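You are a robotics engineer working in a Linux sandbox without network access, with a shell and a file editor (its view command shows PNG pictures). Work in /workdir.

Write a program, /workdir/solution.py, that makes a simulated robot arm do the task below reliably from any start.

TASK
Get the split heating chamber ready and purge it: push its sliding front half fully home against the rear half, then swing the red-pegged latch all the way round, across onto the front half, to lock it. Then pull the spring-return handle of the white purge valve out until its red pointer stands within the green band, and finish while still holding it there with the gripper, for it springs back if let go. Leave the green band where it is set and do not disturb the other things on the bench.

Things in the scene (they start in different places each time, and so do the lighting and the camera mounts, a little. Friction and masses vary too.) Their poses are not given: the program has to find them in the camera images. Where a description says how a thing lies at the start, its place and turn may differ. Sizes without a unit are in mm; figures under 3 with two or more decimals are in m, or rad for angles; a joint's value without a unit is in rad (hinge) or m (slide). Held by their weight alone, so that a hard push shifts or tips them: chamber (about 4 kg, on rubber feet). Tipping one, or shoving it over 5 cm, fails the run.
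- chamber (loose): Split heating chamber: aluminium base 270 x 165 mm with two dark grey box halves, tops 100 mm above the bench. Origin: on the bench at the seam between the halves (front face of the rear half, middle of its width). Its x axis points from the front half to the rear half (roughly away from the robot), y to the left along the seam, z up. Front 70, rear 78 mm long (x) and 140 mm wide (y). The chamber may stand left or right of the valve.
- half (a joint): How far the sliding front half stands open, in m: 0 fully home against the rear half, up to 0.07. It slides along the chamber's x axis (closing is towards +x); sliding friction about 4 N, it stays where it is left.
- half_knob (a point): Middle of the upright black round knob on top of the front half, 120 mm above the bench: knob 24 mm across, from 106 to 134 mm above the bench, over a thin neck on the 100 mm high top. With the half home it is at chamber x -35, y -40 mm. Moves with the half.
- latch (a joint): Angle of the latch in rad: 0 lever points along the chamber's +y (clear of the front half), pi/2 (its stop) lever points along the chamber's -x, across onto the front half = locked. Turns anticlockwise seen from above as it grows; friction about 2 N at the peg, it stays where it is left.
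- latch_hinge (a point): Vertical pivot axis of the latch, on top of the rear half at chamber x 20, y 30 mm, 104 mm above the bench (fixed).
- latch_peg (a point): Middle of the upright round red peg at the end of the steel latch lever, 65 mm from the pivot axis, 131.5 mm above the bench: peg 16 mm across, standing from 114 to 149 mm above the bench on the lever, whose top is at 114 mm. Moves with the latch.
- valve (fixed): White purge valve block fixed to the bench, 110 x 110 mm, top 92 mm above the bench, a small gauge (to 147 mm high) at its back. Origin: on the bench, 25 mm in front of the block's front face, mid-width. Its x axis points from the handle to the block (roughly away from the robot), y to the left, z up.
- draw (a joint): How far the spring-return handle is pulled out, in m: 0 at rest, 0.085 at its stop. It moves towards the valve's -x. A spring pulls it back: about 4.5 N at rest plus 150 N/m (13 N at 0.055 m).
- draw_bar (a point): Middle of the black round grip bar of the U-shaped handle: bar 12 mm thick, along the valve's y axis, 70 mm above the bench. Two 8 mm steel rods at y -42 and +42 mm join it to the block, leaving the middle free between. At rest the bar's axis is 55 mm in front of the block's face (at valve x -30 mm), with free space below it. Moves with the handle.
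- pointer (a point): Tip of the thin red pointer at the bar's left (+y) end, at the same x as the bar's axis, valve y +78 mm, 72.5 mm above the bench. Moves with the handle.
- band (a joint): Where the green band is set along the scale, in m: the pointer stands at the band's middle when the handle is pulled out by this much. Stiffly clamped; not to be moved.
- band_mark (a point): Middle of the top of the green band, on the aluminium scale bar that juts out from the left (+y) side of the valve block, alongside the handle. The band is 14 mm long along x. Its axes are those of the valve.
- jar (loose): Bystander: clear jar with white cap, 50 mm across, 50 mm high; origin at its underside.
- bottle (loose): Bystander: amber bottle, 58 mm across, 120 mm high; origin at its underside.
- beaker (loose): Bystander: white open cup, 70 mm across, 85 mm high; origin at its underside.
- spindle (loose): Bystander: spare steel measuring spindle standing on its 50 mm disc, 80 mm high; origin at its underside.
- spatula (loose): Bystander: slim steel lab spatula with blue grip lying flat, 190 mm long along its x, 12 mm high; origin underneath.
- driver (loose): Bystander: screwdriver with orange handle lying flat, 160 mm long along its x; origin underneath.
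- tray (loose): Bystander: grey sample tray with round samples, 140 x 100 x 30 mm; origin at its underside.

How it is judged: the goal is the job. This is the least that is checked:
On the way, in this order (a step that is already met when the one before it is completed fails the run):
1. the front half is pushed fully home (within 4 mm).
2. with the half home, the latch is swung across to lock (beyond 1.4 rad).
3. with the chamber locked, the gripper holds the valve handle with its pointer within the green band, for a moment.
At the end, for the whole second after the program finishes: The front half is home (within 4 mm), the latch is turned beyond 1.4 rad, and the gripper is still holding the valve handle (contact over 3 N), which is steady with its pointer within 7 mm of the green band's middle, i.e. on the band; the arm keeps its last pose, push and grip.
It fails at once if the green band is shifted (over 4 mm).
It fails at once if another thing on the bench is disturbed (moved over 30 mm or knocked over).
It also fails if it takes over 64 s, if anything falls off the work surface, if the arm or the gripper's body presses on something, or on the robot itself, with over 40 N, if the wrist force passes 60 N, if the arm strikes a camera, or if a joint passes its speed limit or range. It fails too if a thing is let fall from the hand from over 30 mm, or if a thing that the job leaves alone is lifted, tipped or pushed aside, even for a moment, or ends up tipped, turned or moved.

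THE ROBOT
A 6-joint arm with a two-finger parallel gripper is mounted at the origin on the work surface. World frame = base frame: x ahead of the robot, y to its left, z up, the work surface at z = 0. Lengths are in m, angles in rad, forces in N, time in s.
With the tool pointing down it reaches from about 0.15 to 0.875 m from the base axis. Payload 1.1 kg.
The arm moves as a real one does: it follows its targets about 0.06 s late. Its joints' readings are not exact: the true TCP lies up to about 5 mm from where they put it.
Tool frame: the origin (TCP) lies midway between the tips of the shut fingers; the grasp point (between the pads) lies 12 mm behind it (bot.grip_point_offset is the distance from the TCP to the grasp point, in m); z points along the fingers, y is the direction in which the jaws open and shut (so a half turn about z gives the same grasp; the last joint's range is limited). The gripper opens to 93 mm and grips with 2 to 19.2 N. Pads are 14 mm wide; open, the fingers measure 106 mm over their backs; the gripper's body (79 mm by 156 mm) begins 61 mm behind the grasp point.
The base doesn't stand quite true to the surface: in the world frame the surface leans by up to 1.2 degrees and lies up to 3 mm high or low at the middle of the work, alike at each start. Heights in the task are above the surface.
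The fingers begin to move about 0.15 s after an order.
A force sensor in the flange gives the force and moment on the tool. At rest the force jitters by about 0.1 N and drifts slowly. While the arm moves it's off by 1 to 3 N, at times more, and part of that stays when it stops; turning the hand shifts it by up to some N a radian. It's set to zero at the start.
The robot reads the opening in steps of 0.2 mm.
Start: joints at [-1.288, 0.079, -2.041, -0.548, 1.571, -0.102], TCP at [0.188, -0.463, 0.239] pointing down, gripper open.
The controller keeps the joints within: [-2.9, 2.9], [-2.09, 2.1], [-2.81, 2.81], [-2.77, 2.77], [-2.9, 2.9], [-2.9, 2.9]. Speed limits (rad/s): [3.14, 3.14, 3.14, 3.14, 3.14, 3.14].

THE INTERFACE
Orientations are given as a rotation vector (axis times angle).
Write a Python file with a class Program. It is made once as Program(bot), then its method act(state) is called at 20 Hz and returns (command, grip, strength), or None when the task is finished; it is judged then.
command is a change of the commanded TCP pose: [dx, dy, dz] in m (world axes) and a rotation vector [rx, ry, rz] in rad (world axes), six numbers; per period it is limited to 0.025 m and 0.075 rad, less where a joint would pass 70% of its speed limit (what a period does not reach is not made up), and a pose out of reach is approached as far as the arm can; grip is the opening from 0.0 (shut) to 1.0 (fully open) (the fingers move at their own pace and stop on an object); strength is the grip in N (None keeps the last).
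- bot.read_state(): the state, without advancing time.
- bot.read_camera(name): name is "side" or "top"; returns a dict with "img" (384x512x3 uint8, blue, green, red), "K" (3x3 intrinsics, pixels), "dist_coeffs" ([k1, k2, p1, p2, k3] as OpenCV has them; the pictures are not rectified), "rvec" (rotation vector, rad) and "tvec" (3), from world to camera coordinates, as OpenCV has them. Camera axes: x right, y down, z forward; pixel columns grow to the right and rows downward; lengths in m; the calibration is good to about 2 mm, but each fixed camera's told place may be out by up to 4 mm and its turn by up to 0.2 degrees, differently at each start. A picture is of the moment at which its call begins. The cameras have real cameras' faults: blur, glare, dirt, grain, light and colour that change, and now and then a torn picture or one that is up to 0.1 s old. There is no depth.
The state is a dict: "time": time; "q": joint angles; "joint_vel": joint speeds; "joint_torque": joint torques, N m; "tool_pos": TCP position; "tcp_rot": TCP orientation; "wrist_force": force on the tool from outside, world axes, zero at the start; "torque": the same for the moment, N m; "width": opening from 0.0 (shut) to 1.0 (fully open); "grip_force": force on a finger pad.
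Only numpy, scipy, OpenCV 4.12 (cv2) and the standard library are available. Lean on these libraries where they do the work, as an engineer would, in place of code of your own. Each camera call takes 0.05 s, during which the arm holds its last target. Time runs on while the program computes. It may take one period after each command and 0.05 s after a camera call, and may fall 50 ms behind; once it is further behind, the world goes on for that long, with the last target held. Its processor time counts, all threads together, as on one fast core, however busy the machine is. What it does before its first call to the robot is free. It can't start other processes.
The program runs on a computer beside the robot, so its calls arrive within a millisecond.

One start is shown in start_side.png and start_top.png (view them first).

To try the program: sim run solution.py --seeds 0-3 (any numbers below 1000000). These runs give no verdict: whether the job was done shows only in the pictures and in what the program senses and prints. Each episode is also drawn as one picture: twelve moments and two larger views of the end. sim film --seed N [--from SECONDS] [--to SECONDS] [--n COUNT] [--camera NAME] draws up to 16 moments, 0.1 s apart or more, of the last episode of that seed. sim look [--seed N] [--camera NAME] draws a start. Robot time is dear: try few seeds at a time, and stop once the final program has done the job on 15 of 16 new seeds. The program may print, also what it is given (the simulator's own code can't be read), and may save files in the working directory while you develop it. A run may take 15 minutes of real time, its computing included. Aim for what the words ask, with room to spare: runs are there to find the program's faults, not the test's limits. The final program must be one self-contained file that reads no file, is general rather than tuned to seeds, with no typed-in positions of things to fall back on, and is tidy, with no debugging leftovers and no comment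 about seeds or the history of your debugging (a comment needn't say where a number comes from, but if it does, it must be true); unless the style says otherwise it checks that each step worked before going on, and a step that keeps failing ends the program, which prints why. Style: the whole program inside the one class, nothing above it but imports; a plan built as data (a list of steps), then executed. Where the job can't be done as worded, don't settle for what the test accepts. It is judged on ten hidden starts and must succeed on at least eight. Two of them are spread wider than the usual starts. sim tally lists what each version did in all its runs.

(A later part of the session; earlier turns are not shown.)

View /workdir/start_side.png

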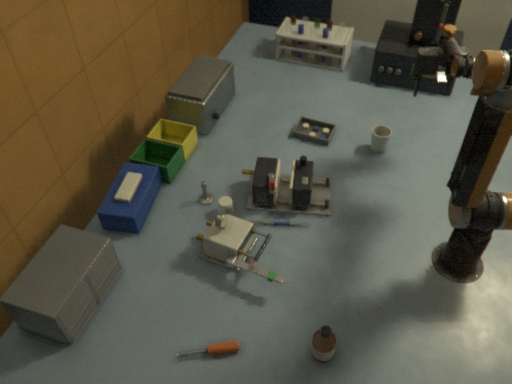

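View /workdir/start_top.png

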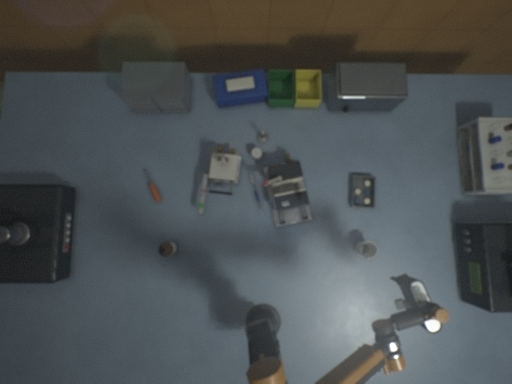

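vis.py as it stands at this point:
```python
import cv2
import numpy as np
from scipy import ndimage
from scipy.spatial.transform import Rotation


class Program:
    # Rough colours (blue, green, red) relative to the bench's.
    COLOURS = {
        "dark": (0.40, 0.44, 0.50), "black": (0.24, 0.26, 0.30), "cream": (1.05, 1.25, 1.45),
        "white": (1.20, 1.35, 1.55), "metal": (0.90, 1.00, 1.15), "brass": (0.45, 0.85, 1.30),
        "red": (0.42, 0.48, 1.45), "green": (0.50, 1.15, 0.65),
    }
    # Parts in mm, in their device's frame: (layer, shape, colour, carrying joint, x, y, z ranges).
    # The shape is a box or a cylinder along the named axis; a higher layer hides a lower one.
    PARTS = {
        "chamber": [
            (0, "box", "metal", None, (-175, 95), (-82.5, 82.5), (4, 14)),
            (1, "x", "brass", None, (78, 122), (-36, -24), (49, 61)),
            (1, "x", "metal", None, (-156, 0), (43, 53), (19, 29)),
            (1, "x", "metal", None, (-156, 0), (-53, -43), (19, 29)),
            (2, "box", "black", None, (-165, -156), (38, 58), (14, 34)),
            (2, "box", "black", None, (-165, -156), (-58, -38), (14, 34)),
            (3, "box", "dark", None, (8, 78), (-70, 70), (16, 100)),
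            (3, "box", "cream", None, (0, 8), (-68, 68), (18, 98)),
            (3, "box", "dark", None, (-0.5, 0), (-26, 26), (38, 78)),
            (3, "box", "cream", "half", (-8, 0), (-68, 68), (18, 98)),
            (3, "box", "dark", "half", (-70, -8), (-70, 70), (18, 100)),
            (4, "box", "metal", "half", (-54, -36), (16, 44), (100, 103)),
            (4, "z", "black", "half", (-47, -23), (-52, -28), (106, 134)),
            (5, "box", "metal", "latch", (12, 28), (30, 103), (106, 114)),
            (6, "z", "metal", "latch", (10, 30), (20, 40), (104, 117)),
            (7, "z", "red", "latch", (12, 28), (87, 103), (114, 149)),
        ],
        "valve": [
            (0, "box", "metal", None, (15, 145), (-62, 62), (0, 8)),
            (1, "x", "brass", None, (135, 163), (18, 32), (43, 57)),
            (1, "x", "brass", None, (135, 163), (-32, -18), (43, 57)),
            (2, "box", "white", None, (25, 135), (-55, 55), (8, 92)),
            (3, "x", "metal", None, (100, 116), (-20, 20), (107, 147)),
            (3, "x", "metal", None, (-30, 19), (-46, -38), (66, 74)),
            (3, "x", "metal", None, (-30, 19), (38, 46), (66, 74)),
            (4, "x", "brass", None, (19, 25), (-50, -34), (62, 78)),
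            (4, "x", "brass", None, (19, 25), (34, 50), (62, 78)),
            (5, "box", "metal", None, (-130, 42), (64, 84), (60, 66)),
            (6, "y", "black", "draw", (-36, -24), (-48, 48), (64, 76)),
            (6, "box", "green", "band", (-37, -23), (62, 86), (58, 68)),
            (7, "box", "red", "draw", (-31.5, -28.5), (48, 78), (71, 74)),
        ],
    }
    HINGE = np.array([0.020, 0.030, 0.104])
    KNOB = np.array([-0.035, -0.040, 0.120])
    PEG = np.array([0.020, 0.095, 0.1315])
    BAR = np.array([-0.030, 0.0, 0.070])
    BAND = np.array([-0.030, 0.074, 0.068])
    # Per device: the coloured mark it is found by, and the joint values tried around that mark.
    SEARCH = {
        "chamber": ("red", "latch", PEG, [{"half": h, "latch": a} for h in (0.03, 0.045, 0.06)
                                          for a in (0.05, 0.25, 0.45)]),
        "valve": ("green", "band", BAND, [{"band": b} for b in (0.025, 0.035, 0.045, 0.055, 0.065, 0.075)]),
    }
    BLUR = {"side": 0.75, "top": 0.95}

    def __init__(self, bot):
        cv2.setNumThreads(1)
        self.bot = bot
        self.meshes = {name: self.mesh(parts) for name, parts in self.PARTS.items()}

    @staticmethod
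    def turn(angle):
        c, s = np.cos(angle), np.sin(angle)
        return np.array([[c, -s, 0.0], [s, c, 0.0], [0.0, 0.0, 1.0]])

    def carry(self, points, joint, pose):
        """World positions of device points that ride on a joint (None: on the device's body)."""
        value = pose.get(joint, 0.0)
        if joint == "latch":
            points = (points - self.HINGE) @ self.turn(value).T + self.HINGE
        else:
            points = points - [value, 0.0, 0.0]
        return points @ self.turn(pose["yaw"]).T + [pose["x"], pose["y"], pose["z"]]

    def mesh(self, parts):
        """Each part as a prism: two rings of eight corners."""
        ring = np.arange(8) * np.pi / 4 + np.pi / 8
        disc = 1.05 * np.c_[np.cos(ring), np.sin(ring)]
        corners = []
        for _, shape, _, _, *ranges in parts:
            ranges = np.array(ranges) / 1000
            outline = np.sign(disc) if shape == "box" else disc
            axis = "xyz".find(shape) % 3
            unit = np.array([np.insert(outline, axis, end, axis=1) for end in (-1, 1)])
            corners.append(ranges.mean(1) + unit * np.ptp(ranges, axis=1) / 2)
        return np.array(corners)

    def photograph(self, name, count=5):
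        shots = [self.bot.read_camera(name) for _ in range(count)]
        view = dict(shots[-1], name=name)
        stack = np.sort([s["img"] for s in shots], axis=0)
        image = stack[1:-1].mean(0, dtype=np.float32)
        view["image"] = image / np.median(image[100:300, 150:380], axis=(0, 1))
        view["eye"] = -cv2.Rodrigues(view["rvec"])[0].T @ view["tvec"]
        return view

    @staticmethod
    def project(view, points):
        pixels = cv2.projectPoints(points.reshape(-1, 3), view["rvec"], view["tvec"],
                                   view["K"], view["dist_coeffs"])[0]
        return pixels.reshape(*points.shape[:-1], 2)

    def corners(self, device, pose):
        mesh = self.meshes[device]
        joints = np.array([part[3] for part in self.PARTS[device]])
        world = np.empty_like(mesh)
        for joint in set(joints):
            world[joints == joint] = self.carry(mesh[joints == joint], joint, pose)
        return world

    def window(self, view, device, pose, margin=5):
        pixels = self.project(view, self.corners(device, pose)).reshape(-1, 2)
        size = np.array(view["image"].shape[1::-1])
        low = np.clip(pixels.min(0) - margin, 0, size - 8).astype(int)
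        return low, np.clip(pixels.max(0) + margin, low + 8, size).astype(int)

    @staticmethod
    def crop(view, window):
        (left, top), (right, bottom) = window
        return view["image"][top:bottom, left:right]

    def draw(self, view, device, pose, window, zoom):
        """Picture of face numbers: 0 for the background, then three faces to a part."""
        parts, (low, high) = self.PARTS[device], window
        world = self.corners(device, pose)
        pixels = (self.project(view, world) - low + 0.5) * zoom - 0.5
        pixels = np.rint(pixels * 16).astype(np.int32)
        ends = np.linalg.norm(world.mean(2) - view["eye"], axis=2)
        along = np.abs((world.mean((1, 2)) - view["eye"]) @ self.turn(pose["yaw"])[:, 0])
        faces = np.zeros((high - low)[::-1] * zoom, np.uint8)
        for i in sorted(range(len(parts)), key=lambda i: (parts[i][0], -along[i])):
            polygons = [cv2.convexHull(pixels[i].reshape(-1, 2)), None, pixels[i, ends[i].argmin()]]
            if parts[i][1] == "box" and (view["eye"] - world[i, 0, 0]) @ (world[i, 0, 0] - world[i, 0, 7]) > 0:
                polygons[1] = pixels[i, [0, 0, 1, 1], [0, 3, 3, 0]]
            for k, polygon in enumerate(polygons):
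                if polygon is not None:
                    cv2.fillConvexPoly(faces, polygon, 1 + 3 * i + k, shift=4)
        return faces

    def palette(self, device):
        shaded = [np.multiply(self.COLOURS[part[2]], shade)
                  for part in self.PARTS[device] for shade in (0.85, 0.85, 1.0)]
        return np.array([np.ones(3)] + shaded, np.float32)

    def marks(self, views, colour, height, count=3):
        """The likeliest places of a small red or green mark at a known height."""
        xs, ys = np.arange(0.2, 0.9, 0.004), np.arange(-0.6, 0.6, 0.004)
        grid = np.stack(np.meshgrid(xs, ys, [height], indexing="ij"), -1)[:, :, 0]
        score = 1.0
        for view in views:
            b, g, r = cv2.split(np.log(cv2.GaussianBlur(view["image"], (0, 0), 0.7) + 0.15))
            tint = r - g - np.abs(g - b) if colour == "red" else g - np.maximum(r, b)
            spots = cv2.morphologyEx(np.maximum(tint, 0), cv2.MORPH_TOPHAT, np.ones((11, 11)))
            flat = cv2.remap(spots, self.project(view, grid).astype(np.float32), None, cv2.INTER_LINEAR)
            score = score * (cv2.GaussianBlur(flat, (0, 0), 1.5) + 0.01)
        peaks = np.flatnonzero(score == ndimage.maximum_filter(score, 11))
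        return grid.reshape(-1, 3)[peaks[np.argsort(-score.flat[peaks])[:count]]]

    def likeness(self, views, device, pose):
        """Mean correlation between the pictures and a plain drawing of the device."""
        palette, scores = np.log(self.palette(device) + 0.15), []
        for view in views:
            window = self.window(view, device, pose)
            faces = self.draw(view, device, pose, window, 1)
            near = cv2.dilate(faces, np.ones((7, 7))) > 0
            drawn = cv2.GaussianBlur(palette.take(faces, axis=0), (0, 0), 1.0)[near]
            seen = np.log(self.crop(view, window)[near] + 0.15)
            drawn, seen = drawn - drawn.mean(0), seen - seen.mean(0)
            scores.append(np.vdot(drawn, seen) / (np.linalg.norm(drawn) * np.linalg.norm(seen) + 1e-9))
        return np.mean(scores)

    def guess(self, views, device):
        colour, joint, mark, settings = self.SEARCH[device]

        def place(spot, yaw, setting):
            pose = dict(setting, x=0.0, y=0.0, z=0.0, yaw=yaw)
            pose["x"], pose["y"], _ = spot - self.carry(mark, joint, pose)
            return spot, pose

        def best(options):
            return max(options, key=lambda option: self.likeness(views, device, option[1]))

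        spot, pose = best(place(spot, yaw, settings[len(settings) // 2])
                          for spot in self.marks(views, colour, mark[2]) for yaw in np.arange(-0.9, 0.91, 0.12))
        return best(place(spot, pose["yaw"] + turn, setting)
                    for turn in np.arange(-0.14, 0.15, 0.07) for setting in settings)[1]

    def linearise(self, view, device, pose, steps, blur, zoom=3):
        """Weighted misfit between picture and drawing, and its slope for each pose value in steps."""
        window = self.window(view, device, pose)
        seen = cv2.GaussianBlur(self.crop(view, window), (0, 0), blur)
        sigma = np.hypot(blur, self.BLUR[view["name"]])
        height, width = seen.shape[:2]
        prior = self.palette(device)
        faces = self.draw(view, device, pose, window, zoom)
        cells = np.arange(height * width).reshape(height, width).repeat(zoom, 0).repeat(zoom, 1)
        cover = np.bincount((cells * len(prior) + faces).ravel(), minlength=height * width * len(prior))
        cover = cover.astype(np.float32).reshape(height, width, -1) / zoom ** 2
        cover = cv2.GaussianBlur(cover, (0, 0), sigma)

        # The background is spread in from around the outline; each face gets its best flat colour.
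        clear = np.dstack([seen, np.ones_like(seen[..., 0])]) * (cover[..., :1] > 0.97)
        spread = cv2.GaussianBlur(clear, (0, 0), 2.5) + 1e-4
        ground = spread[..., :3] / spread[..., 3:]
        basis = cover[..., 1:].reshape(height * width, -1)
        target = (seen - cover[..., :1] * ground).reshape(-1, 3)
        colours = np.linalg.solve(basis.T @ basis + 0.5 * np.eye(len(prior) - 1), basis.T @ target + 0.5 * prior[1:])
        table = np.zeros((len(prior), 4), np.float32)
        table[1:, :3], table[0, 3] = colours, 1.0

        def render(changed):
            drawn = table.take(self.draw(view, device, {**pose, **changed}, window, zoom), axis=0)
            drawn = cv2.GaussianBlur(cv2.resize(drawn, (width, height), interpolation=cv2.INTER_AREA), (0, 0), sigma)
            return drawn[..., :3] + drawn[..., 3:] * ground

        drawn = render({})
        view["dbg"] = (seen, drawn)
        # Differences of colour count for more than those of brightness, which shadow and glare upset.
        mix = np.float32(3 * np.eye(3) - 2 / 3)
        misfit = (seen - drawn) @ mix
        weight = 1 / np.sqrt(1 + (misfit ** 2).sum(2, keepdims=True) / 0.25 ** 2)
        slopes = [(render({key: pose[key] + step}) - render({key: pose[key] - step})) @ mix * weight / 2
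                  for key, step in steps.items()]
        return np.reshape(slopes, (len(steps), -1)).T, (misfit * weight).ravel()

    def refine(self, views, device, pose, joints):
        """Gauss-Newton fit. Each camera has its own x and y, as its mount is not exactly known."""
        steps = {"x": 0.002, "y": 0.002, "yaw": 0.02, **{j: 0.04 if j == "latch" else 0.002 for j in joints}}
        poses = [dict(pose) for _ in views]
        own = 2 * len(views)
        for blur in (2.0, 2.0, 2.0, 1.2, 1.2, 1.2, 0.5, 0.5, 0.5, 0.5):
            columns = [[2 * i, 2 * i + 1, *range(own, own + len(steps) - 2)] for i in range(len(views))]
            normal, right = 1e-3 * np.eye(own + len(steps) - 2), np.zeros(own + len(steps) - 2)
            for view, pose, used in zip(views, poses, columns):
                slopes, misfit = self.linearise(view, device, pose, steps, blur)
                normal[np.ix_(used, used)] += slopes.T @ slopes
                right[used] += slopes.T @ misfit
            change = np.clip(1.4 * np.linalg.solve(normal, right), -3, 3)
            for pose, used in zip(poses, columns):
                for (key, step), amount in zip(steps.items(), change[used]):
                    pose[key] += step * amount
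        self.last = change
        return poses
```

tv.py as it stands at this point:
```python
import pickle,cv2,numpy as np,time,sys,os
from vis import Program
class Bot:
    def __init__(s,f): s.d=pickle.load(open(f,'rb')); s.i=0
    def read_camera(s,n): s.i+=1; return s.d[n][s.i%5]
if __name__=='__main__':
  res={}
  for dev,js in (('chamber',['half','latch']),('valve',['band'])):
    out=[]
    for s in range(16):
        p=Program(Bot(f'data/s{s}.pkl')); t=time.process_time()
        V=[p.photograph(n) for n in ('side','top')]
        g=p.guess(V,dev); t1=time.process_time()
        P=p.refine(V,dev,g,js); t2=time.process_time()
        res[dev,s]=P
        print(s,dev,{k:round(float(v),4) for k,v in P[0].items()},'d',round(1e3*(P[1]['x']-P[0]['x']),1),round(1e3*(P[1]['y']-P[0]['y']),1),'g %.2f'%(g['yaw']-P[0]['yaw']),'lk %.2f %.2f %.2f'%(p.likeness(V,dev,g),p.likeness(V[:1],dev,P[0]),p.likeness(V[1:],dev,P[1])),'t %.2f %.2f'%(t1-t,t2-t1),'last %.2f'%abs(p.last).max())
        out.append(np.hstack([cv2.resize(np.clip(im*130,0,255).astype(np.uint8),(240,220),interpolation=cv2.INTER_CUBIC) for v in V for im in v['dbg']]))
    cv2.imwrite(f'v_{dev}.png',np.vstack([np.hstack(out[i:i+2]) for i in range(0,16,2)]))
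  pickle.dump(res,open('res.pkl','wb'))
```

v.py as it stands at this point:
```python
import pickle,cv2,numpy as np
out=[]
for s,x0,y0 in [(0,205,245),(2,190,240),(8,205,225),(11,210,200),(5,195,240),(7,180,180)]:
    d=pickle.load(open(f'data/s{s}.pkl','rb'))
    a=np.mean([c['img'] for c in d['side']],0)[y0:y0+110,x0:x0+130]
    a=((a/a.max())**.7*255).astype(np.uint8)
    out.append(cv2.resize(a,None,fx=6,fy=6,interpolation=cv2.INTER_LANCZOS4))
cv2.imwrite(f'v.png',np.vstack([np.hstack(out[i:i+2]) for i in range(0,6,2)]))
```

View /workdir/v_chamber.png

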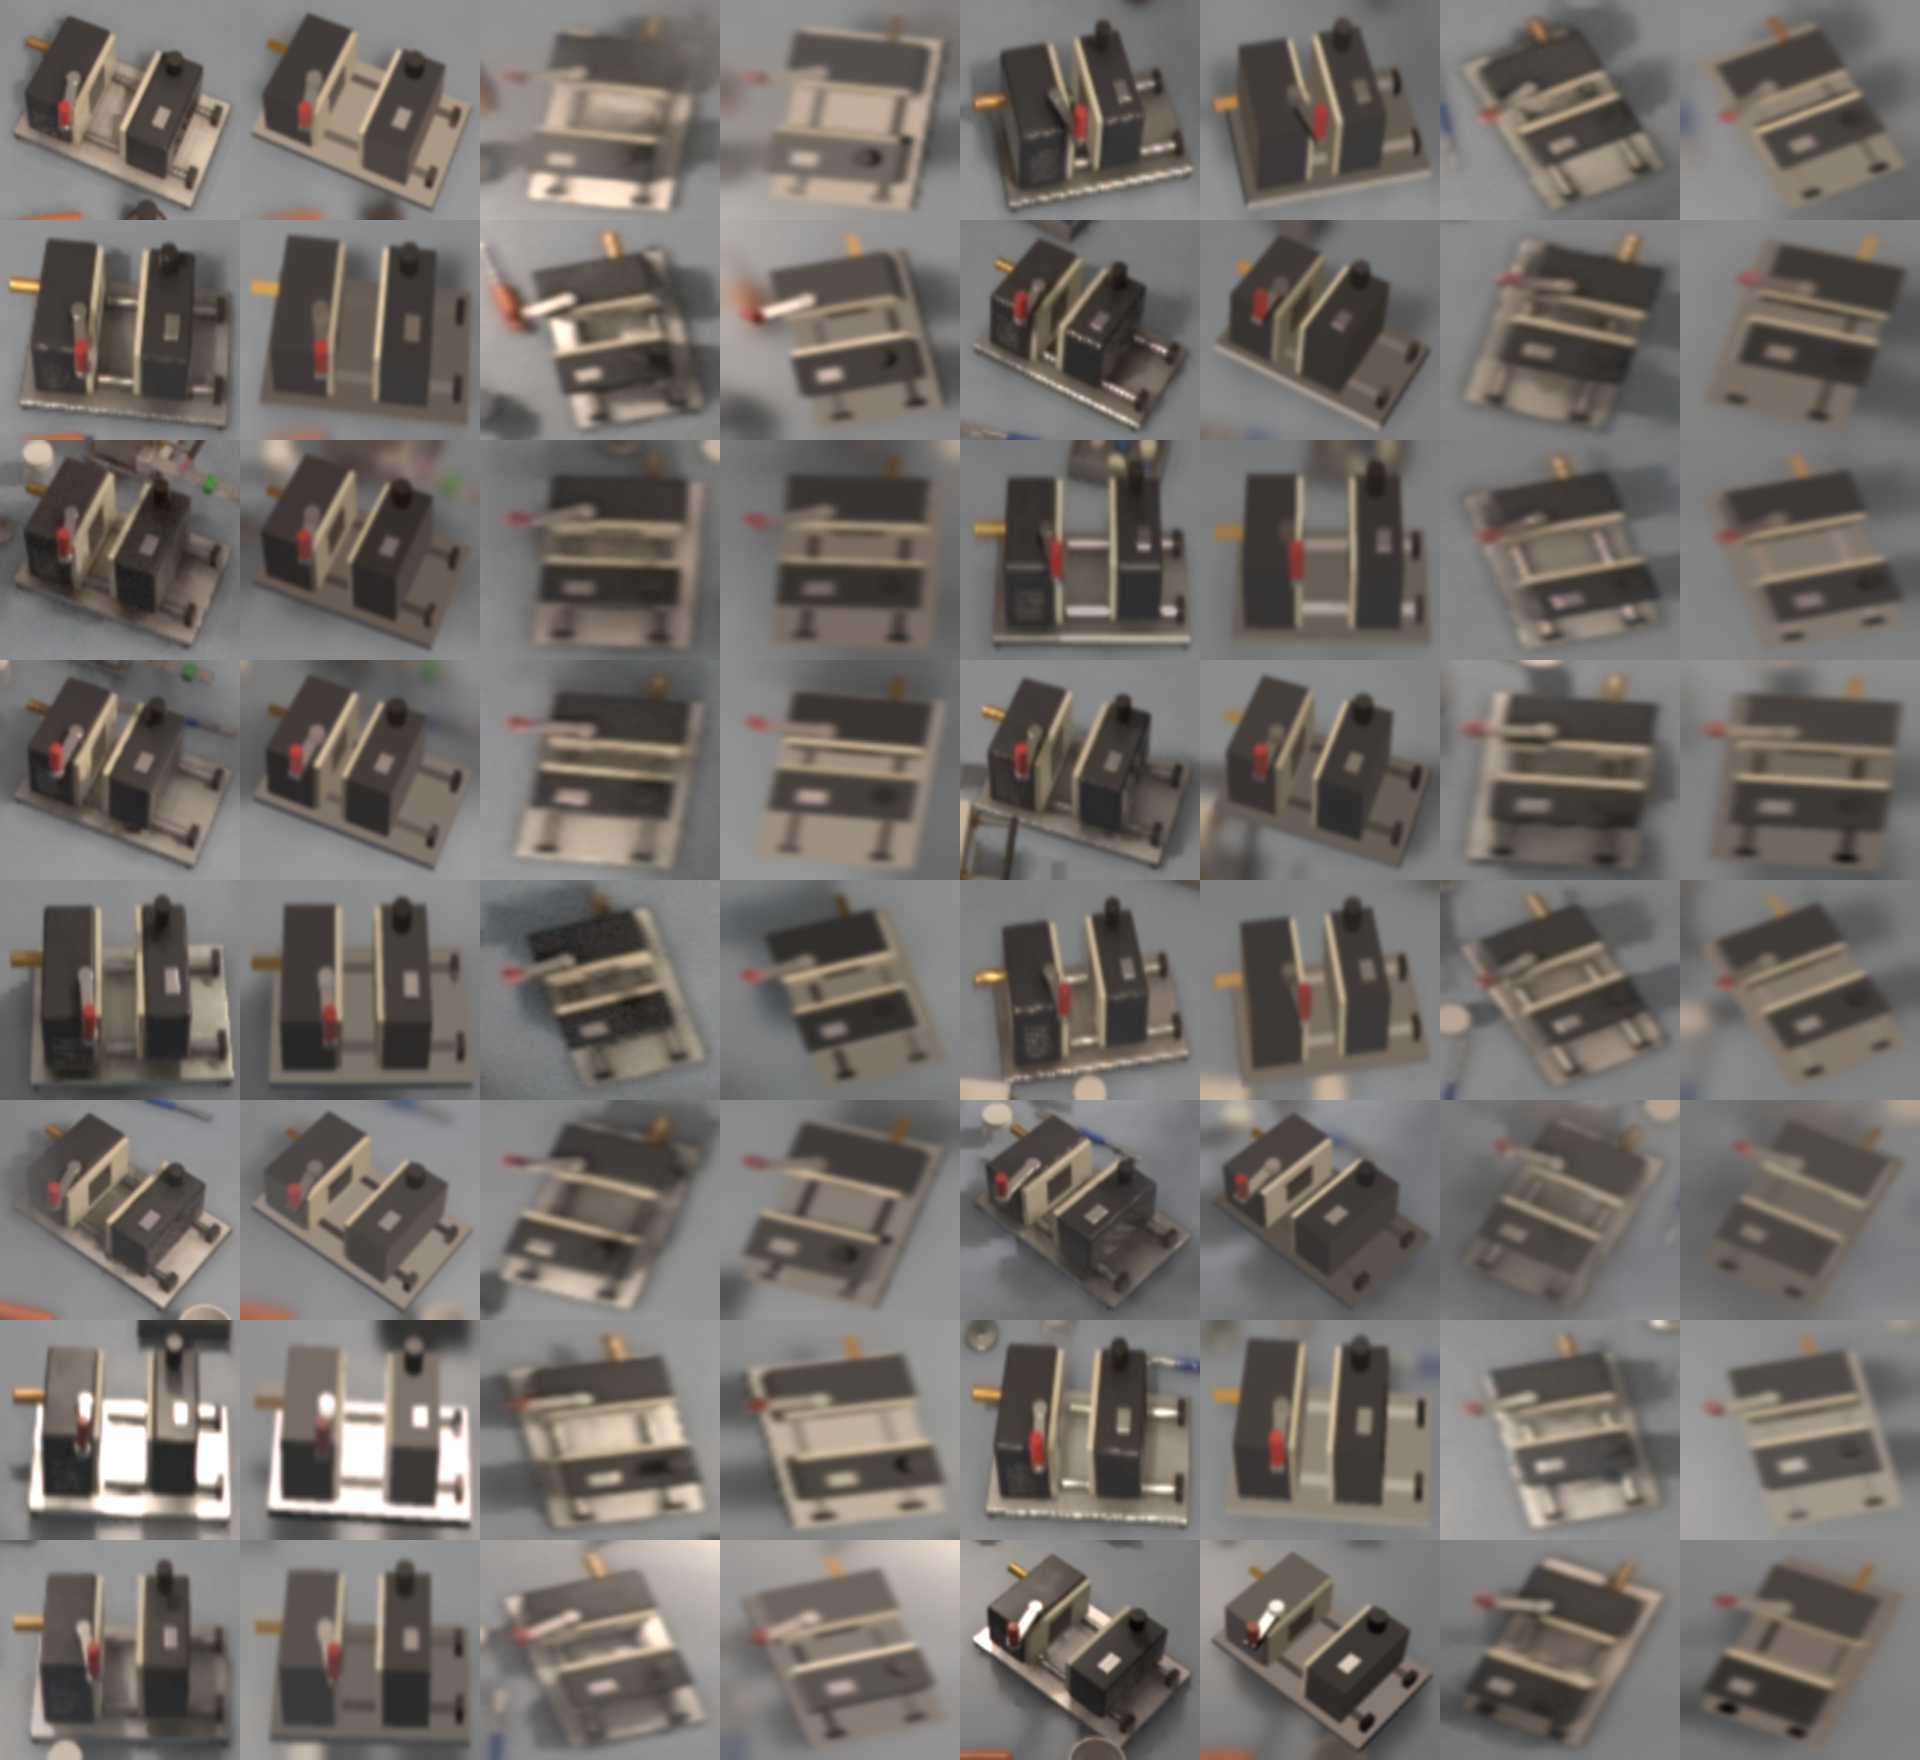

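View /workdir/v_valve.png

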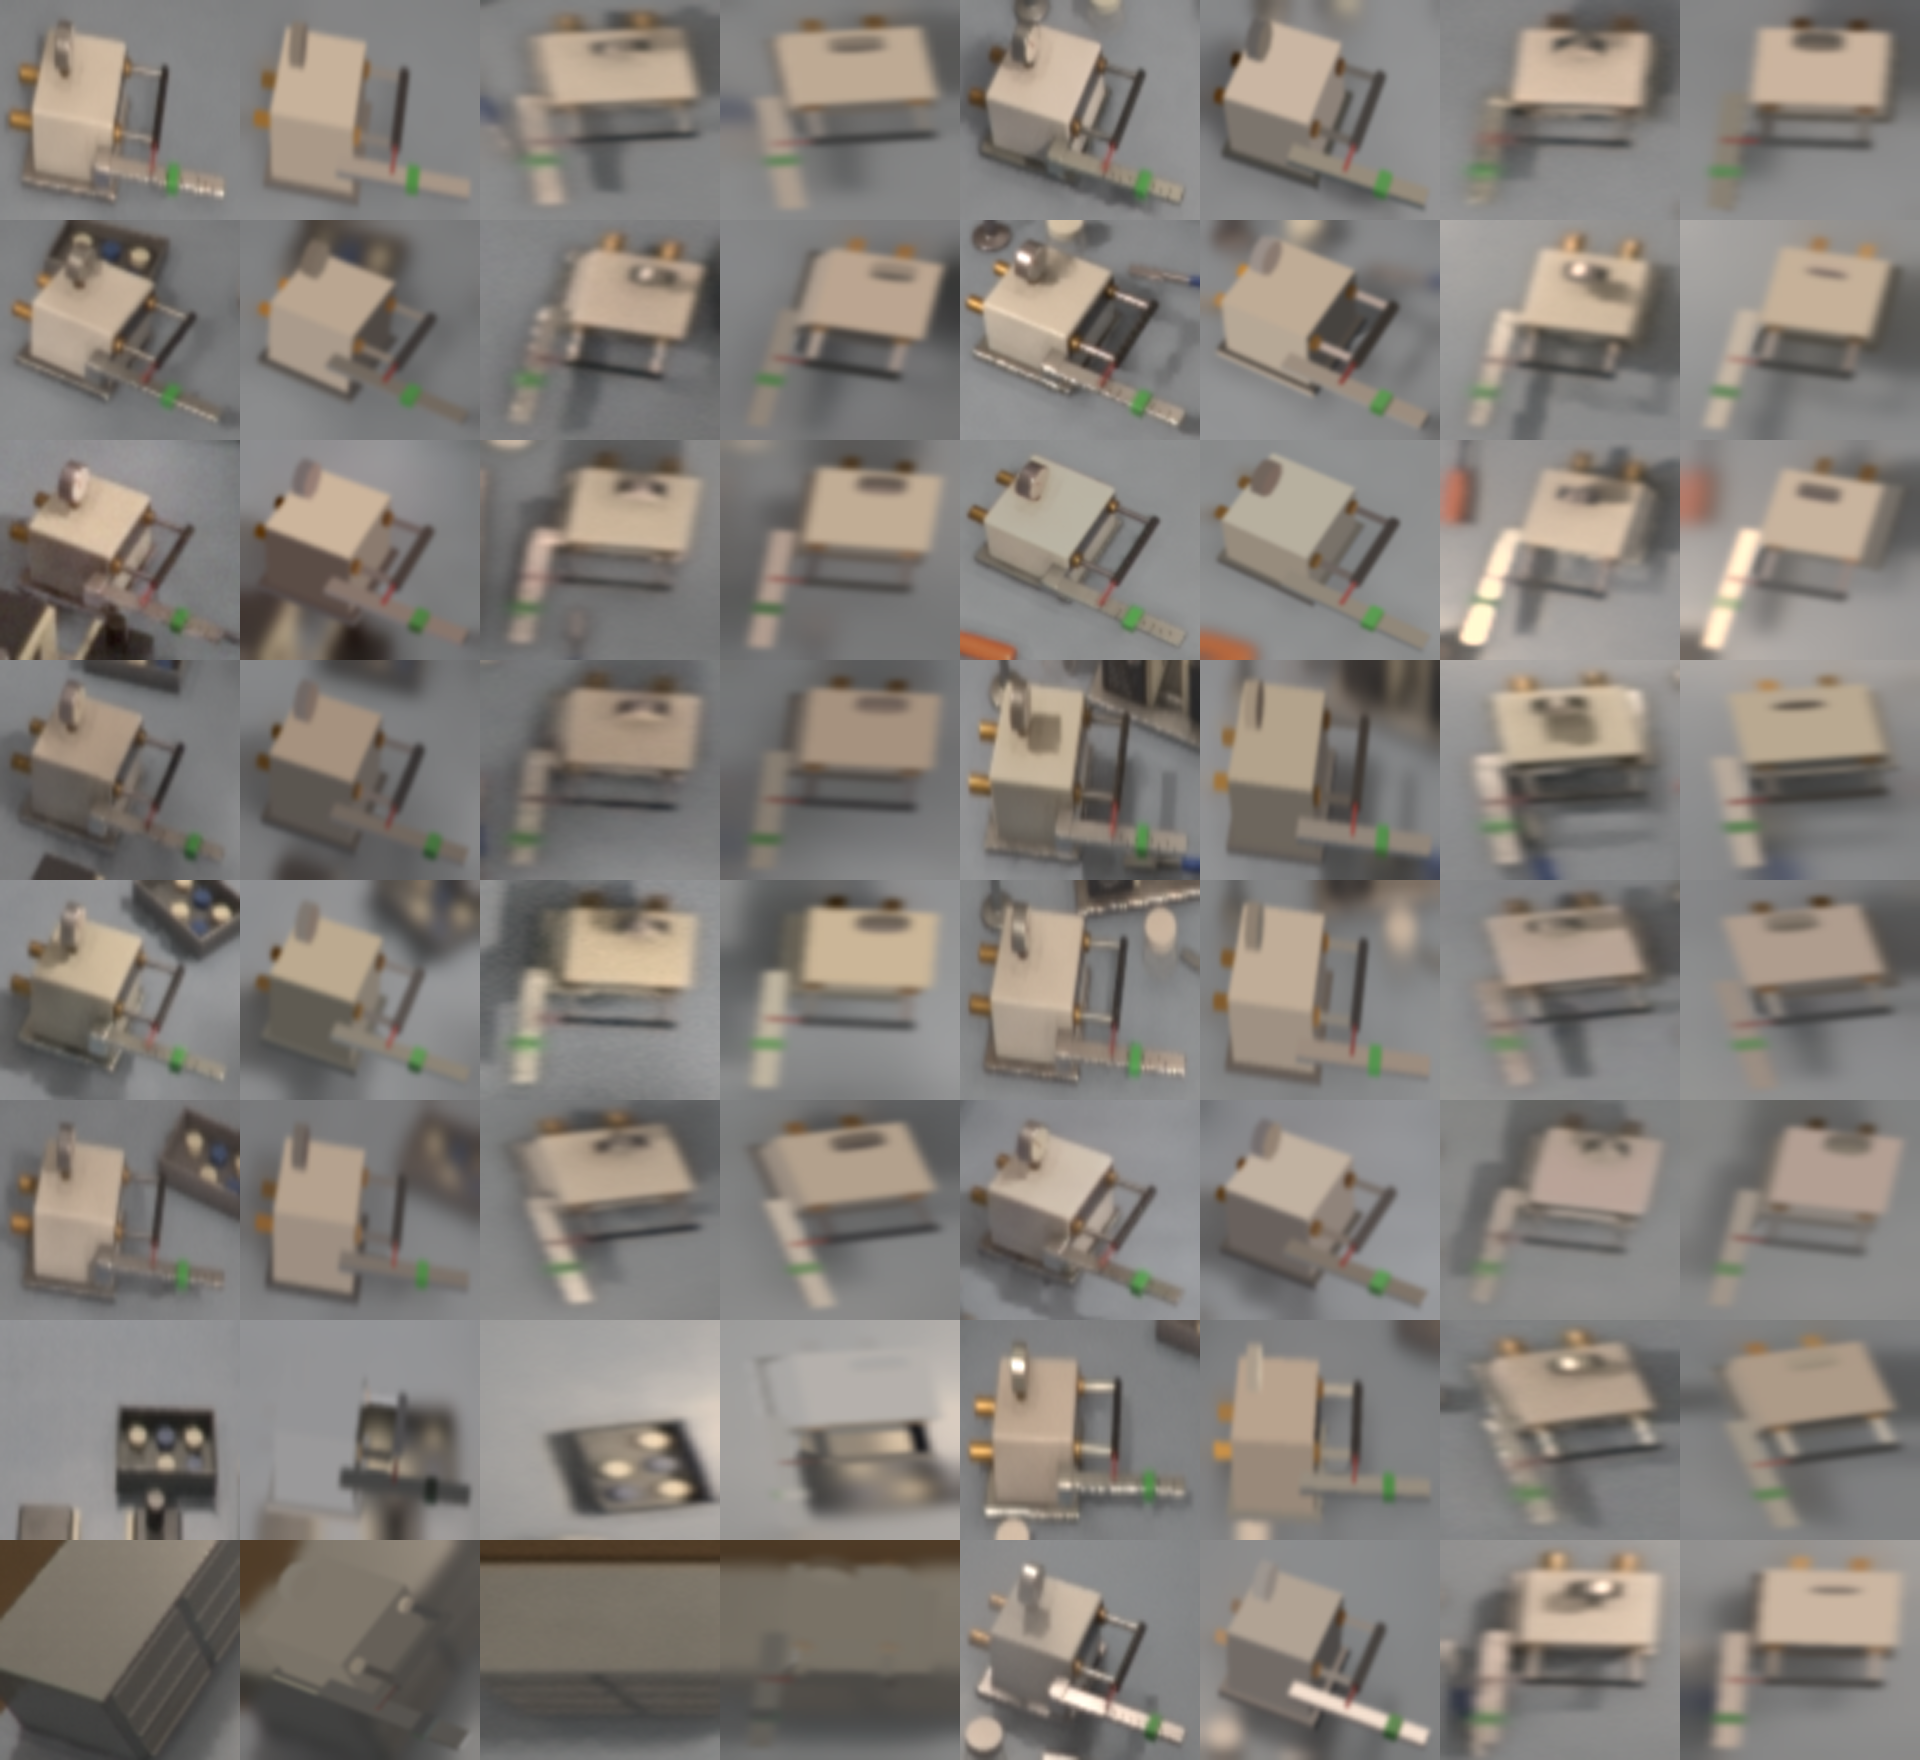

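```bash
cd /workdir; python3 - <<'E'
s=open('vis.py').read()
a=s.index('            faces = self.draw(view, device, pose, window, 1)'); b=s.index('            scores.append(')
s=s[:a]+'''            faces = self.draw(view, device, pose, window, 1)
            near = cv2.dilate(faces, np.ones((5, 5))) > 0
            drawn = self.detail(cv2.GaussianBlur(palette.take(faces, axis=0), (0, 0), 0.8))[near]
            seen = self.crop(view["detail"], window)[near]
'''+s[b:]
s=s.replace('''        palette, scores = np.log(self.palette(device) + 0.15), []''','''        palette, scores = self.palette(device), []''')
s=s.replace('''    def crop(view, window):''','''    def crop(image, window):''').replace('return view["image"][top','return image[top').replace('self.crop(view, window)','self.crop(view["image"], window)')
s=s.replace('''        view["eye"] =''','''        view["image"] = view["image"].astype(np.float32)
        view["detail"] = self.detail(view["image"])
        view["eye"] =''')
s=s.replace('''    def photograph(''','''    def detail(self, image):
        """Local contrast, with the slow changes of lighting taken out."""
        level = cv2.transform(cv2.log(image + 0.15), self.MIX)
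        return cv2.GaussianBlur(level, (0, 0), 0.8) - cv2.blur(level, (11, 11))

    def photograph(''')
s=s.replace('''        # Differences of colour count for more than those of brightness, which shadow and glare upset.
        mix = np.float32(3 * np.eye(3) - 2 / 3)
''','').replace('@ mix','@ self.MIX')
s=s.replace('''    BLUR =''','''    # Differences of colour count for more than those of brightness, which shadow and glare upset.
    MIX = np.float32(3 * np.eye(3) - 2 / 3)
    BLUR =''')
s=s.replace('''        return grid.reshape(-1, 3)[peaks''','''        self.ms=np.sort(score.flat[peaks])[::-1][:3]
        return grid.reshape(-1, 3)[peaks''')
open('vis.py','w').write(s)
s=open('tv.py').read()
s=s.replace("'last %.2f'%abs(p.last).max()","'last %.2f'%abs(p.last).max(),(p.ms*1e3).round(1)")
open('tv.py','w').write(s)
E
export OMP_NUM_THREADS=1 OPENBLAS_NUM_THREADS=1; python3 tv.py
cat > dims.py <<'E'
# offline: joint fit of the guessed part sizes over all captures
import pickle,numpy as np,sys,copy
from tv import Bot
from vis import Program
from multiprocessing import Pool
res=pickle.load(open('res.pkl','rb'))
dev=sys.argv[1]
# name: list of (part, axis, end, sign)
def both(p,a,s=1): return [(p,a,0,s),(p,a,1,s)]
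def wide(p,a): return [(p,a,0,-1),(p,a,1,1)]
D={'chamber':{'basex':both(0,0),'basez':[(0,2,1,1)],'pipex':[(1,0,1,1)],'pipey':both(1,1),'pipez':both(1,2),
 'rody':both(2,1)+both(3,1,-1)+both(4,1)+both(5,1,-1),'rodz':both(2,2)+both(3,2),'postx':both(4,0)+both(5,0),'postz':[(4,2,1,1),(5,2,1,1)],
 'cream':[(6,0,0,1),(7,0,1,1),(9,0,0,-1),(10,0,1,-1)],'creamy':wide(7,1)+wide(9,1),'creamz':[(7,2,1,1),(9,2,1,1)],'bot':[(6,2,0,1),(10,2,0,1),(7,2,0,1),(9,2,0,1)],'platex':both(11,0),'platey':both(11,1),'platew':wide(11,0),'platel':wide(11,1),'winy':wide(8,1),'winz':both(8,2),'leverw':wide(13,0)},
 'valve':{'basex0':[(0,0,0,1)],'basex1':[(0,0,1,1)],'basey':wide(0,1),'basez':[(0,2,1,1),(3,2,0,1)],'pipex':[(1,0,1,1),(2,0,1,1)],'pipey':both(1,1)+both(2,1,-1),'pipez':both(1,2)+both(2,2),'gx':both(4,0),'gw':wide(4,0),
 'sx0':[(9,0,0,1)],'sx1':[(9,0,1,1)],'sy':both(9,1),'sw':wide(9,1),'sz':both(9,2),'barl':wide(10,1),'by':both(11,1),'bw':wide(11,1),'bz1':[(11,2,1,1)],'bz0':[(11,2,0,1)]}}[dev]
js={'chamber':['half','latch'],'valve':['band']}[dev]
class Q(Program):
    def corners(s,device,pose):
        key=tuple(pose.get(k,0) for k in D)
        if key!=getattr(s,'key',None):
            parts=[list(p[:4])+[list(r) for r in p[4:]] for p in s.PARTS[device]]
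            for k in D:
                for p,a,e,sg in D[k]: parts[p][4+a][e]+=sg*pose.get(k,0)
            s.meshes[device]=s.mesh(parts); s.key=key
        return super().corners(device,pose)
def work(a):
    s,P,dv=a
    p=Q(Bot(f'data/s{s}.pkl')); V=[p.photograph(n) for n in ('side','top')]
    steps={'x':.002,'y':.002,'yaw':.02,**{j:.04 if j=='latch' else .002 for j in js}}; m=len(steps)
    steps.update({k:2. for k in D}); n=len(steps)+2
    N=np.eye(n)*1e-3; r=np.zeros(n)
    for i in range(2):
        J,e=p.linearise(V[i],dev,{**P[i],**dv},steps,.5); u=[2*i,2*i+1,*range(4,n)]
        N[np.ix_(u,u)]+=J.T@J; r[u]+=J.T@e
    return N,r,m+2,list(steps.items())[:m]
dv={k:0. for k in D}; PP=[res[dev,s] for s in range(16)]
with Pool(2) as pool:
  for it in range(8):
    o=pool.map(work,[(s,PP[s],dv) for s in range(16)])
    S=np.eye(len(D))*.5; b=np.zeros(len(D))
    for N,r,m,_ in o:
        G=np.linalg.solve(N[:m,:m],N[:m,m:]); S+=N[m:,m:]-N[m:,:m]@G; b+=r[m:]-G.T@r[:m]
    d=np.clip(1.3*np.linalg.solve(S,b),-2,2)
    for k,x in zip(D,d): dv[k]+=2*x
    for P,(N,r,m,st) in zip(PP,o):
        c=np.linalg.solve(N[:m,:m],r[:m]-N[:m,m:]@d)
        for i in range(2):
            for (k,h),x in zip(st,c[[2*i,2*i+1,*range(4,m)]]): P[i][k]+=h*x
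    if it>5: print({k:round(float(v),1) for k,v in dv.items()})
E
python3 dims.py chamber & python3 dims.py valve; wait
```

```text
0 chamber {'half': 0.062, 'latch': 0.2632, 'x': 0.5019, 'y': 0.2894, 'z': 0.0, 'yaw': -0.1155} d 3.1 -3.4 g 0.01 lk 0.52 0.74 0.59 t 1.06 0.92 last 0.06 [61.8  2.2  1.4]
1 chamber {'half': 0.0316, 'latch': 0.2982, 'x': 0.467, 'y': -0.1117, 'z': 0.0, 'yaw': 0.4612} d -1.4 8.2 g 0.01 lk 0.61 0.54 0.70 t 0.90 0.54 last 0.11 [128.1   5.    2.2]
2 chamber {'half': 0.0516, 'latch': 0.1493, 'x': 0.5414, 'y': 0.2912, 'z': 0.0, 'yaw': 0.2267} d -2.0 -0.0 g -0.03 lk 0.47 0.66 0.57 t 0.53 0.53 last 0.05 [116.3   5.8   1.6]
3 chamber {'half': 0.0334, 'latch': 0.0432, 'x': 0.5088, 'y': -0.2162, 'z': 0.0, 'yaw': -0.2593} d -2.9 3.0 g -0.04 lk 0.59 0.65 0.72 t 0.53 0.51 last 0.08 [123.6   1.9   1.9]
4 chamber {'half': 0.0483, 'latch': 0.3033, 'x': 0.6521, 'y': 0.0903, 'z': 0.0, 'yaw': -0.0741} d -0.7 -3.6 g -0.06 lk 0.53 0.63 0.68 t 0.50 0.51 last 0.06 [133.9   6.9   5.8]
5 chamber {'half': 0.064, 'latch': 0.2088, 'x': 0.6196, 'y': -0.2123, 'z': 0.0, 'yaw': 0.2559} d -4.9 -1.2 g 0.06 lk 0.51 0.67 0.74 t 0.48 0.45 last 0.05 [135.7   2.8   2.4]
6 chamber {'half': 0.0334, 'latch': -0.0081, 'x': 0.5529, 'y': 0.0621, 'z': 0.0, 'yaw': -0.1115} d -1.3 -2.3 g 0.00 lk 0.58 0.70 0.72 t 0.48 0.51 last 0.04 [126.    4.8   4.7]
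7 chamber {'half': 0.045, 'latch': 0.03, 'x': 0.5552, 'y': -0.0747, 'z': 0.0, 'yaw': -0.0704} d -4.0 -4.0 g -0.04 lk 0.61 0.69 0.70 t 0.53 0.52 last 0.05 [101.6   2.1   1.4]
8 chamber {'half': 0.0459, 'latch': 0.0812, 'x': 0.5534, 'y': 0.238, 'z': 0.0, 'yaw': 0.3281} d -0.3 1.1 g -0.01 lk 0.66 0.67 0.68 t 0.51 0.50 last 0.12 [144.3   1.9   1.8]
9 chamber {'half': 0.0447, 'latch': 0.1722, 'x': 0.6408, 'y': -0.0951, 'z': 0.0, 'yaw': 0.4737} d 3.3 -12.7 g -0.05 lk 0.53 0.66 0.74 t 0.49 0.48 last 0.11 [74.1  2.7  1.5]
10 chamber {'half': 0.0622, 'latch': 0.273, 'x': 0.5431, 'y': 0.2597, 'z': 0.0, 'yaw': -0.3343} d -5.3 -6.2 g -0.04 lk 0.55 0.66 0.69 t 0.49 0.60 last 0.01 [71.5  2.5  2.3]
11 chamber {'half': 0.0511, 'latch': 0.1139, 'x': 0.5633, 'y': 0.1374, 'z': 0.0, 'yaw': -0.4685} d -11.4 -1.9 g -0.05 lk 0.45 0.66 0.74 t 0.48 0.71 last 0.06 [58.5  5.7  2.2]
12 chamber {'half': 0.058, 'latch': -0.0396, 'x': 0.5658, 'y': -0.1761, 'z': 0.0, 'yaw': 0.1973} d -3.6 3.1 g -0.12 lk 0.31 0.37 0.69 t 0.88 0.78 last 0.12 [53.3  1.5  1.2]
13 chamber {'half': 0.0421, 'latch': 0.0479, 'x': 0.6407, 'y': 0.1209, 'z': 0.0, 'yaw': 0.2165} d 7.1 2.8 g 0.03 lk 0.50 0.72 0.72 t 0.82 0.80 last 0.11 [83.9  2.1  1.7]
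14 chamber {'half': 0.0483, 'latch': 0.2422, 'x': 0.6968, 'y': -0.0973, 'z': 0.0, 'yaw': 0.3021} d -3.7 2.4 g -0.00 lk 0.61 0.68 0.63 t 0.81 0.58 last 0.04 [78.9  2.3  1.8]
15 chamber {'half': 0.063, 'latch': 0.2324, 'x': 0.4729, 'y': 0.2474, 'z': 0.0, 'yaw': -0.422} d -0.4 0.6 g 0.00 lk 0.58 0.58 0.71 t 0.57 0.63 last 0.08 [83.6  3.   1.9]
0 valve {'band': 0.0274, 'x': 0.5237, 'y': -0.0727, 'z': 0.0, 'yaw': 0.1145} d 0.5 -1.2 g -0.22 lk 0.28 0.72 0.65 t 0.58 0.52 last 0.39 [29.9  0.2  0.2]
1 valve {'band': 0.0457, 'x': 0.6342, 'y': 0.1452, 'z': 0.0, 'yaw': -0.0382} d -1.9 1.6 g -0.02 lk 0.52 0.66 0.61 t 0.60 0.52 last 0.01 [57.2  0.2  0.2]
2 valve {'band': 0.0772, 'x': 0.5548, 'y': -0.1454, 'z': 0.0, 'yaw': 1.032} d -3.4 -1.7 g 0.01 lk 0.24 0.32 0.15 t 0.37 0.34 last 0.15 [54.8  0.2  0.2]
3 valve {'band': 0.0478, 'x': 0.5876, 'y': 0.1232, 'z': 0.0, 'yaw': -0.187} d -2.3 -0.3 g 0.01 lk 0.46 0.50 0.53 t 0.38 0.35 last 0.06 [32.2  0.2  0.2]
4 valve {'band': 0.0435, 'x': 0.5811, 'y': -0.1163, 'z': 0.0, 'yaw': -0.1565} d -2.3 -3.4 g -0.00 lk 0.52 0.61 0.53 t 0.37 0.32 last 0.02 [28.2  0.2  0.2]
5 valve {'band': 0.0358, 'x': 0.4739, 'y': 0.3128, 'z': 0.0, 'yaw': -0.2247} d -4.5 -0.2 g -0.06 lk 0.39 0.76 0.48 t 0.38 0.54 last 0.02 [6.  0.2 0.2]
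6 valve {'band': 0.0576, 'x': 0.5473, 'y': -0.1926, 'z': 0.0, 'yaw': -0.0766} d -1.2 -1.1 g -0.05 lk 0.58 0.74 0.62 t 0.59 0.52 last 0.02 [37.6  0.3  0.2]
7 valve {'band': 0.0377, 'x': 0.6008, 'y': 0.1111, 'z': 0.0, 'yaw': 0.1682} d -3.6 -4.8 g -0.09 lk 0.28 0.61 0.41 t 0.62 0.42 last 0.02 [38.3  0.3  0.2]
8 valve {'band': 0.0363, 'x': 0.5787, 'y': -0.2566, 'z': 0.0, 'yaw': -0.0616} d -1.4 3.3 g -0.10 lk 0.40 0.65 0.61 t 0.37 0.32 last 0.07 [41.3  0.3  0.3]
9 valve {'band': 0.03, 'x': 0.6129, 'y': 0.1313, 'z': 0.0, 'yaw': 0.2039} d 4.2 -6.2 g -0.19 lk 0.25 0.67 0.63 t 0.38 0.34 last 0.63 [32.6  0.2  0.2]
10 valve {'band': 0.0387, 'x': 0.6014, 'y': -0.2959, 'z': 0.0, 'yaw': 0.1834} d -6.6 -5.4 g -0.10 lk 0.40 0.71 0.62 t 0.35 0.30 last 0.04 [24.2  0.2  0.2]
11 valve {'band': 0.0454, 'x': 0.6675, 'y': -0.1705, 'z': 0.0, 'yaw': -0.1783} d -13.1 -2.2 g -0.00 lk 0.35 0.65 0.60 t 0.35 0.33 last 0.03 [20.3  0.2  0.2]
12 valve {'band': 0.0487, 'x': 0.5, 'y': 0.1488, 'z': 0.0, 'yaw': -0.1958} d -3.8 3.6 g -0.03 lk 0.36 0.39 0.49 t 0.36 0.36 last 0.09 [15.5  0.2  0.2]
13 valve {'band': 0.046, 'x': 0.6347, 'y': -0.1919, 'z': 0.0, 'yaw': 0.2295} d 7.5 -1.6 g 0.02 lk 0.42 0.61 0.53 t 0.36 0.33 last 0.03 [33.5  0.3  0.3]
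14 valve {'band': 0.031, 'x': 0.4857, 'y': 0.116, 'z': 0.0, 'yaw': 0.1106} d -3.0 2.0 g 0.05 lk 0.34 0.54 0.51 t 0.37 0.34 last 0.08 [42.3  0.2  0.2]
15 valve {'band': 0.0581, 'x': 0.5518, 'y': -0.0965, 'z': 0.0, 'yaw': -0.0769} d 0.2 -1.0 g -0.05 lk 0.38 0.45 0.44 t 0.38 0.32 last 0.03 [19.6  0.2  0.2]
{'basex0': 6.1, 'basex1': 2.6, 'basey': 2.8, 'basez': 8.7, 'pipex': 5.4, 'pipey': 5.0, 'pipez': 2.0, 'gx': -5.9, 'gw': 2.3, 'sx0': 6.9, 'sx1': 0.7, 'sy': 0.4, 'sw': -0.1, 'sz': -0.5, 'barl': 0.3, 'by': 2.2, 'bw': -0.4, 'bz1': 3.1, 'bz0': 0.8}
{'basex0': 6.6, 'basex1': 2.4, 'basey': 3.1, 'basez': 9.2, 'pipex': 5.4, 'pipey': 5.0, 'pipez': 2.0, 'gx': -6.1, 'gw': 2.5, 'sx0': 6.9, 'sx1': 0.6, 'sy': 0.4, 'sw': -0.1, 'sz': -0.5, 'barl': 0.3, 'by': 2.3, 'bw': -0.4, 'bz1': 3.1, 'bz0': 0.8}
{'basex': -0.7, 'basez': 2.4, 'pipex': 0.8, 'pipey': -0.1, 'pipez': 7.7, 'rody': 1.5, 'rodz': -5.8, 'postx': -0.4, 'postz': 2.4, 'cream': 1.6, 'creamy': -3.3, 'creamz': 0.7, 'bot': 2.2, 'platex': -0.1, 'platey': -1.1, 'platew': -0.7, 'platel': 0.2, 'winy': -3.2, 'winz': 0.9, 'leverw': -1.0}
{'basex': -0.7, 'basez': 2.7, 'pipex': 0.8, 'pipey': -0.0, 'pipez': 7.9, 'rody': 1.5, 'rodz': -5.9, 'postx': -0.4, 'postz': 2.5, 'cream': 1.6, 'creamy': -3.3, 'creamz': 0.8, 'bot': 2.4, 'platex': -0.1, 'platey': -1.2, 'platew': -0.7, 'platel': 0.3, 'winy': -3.2, 'winz': 1.1, 'leverw': -1.0}
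```

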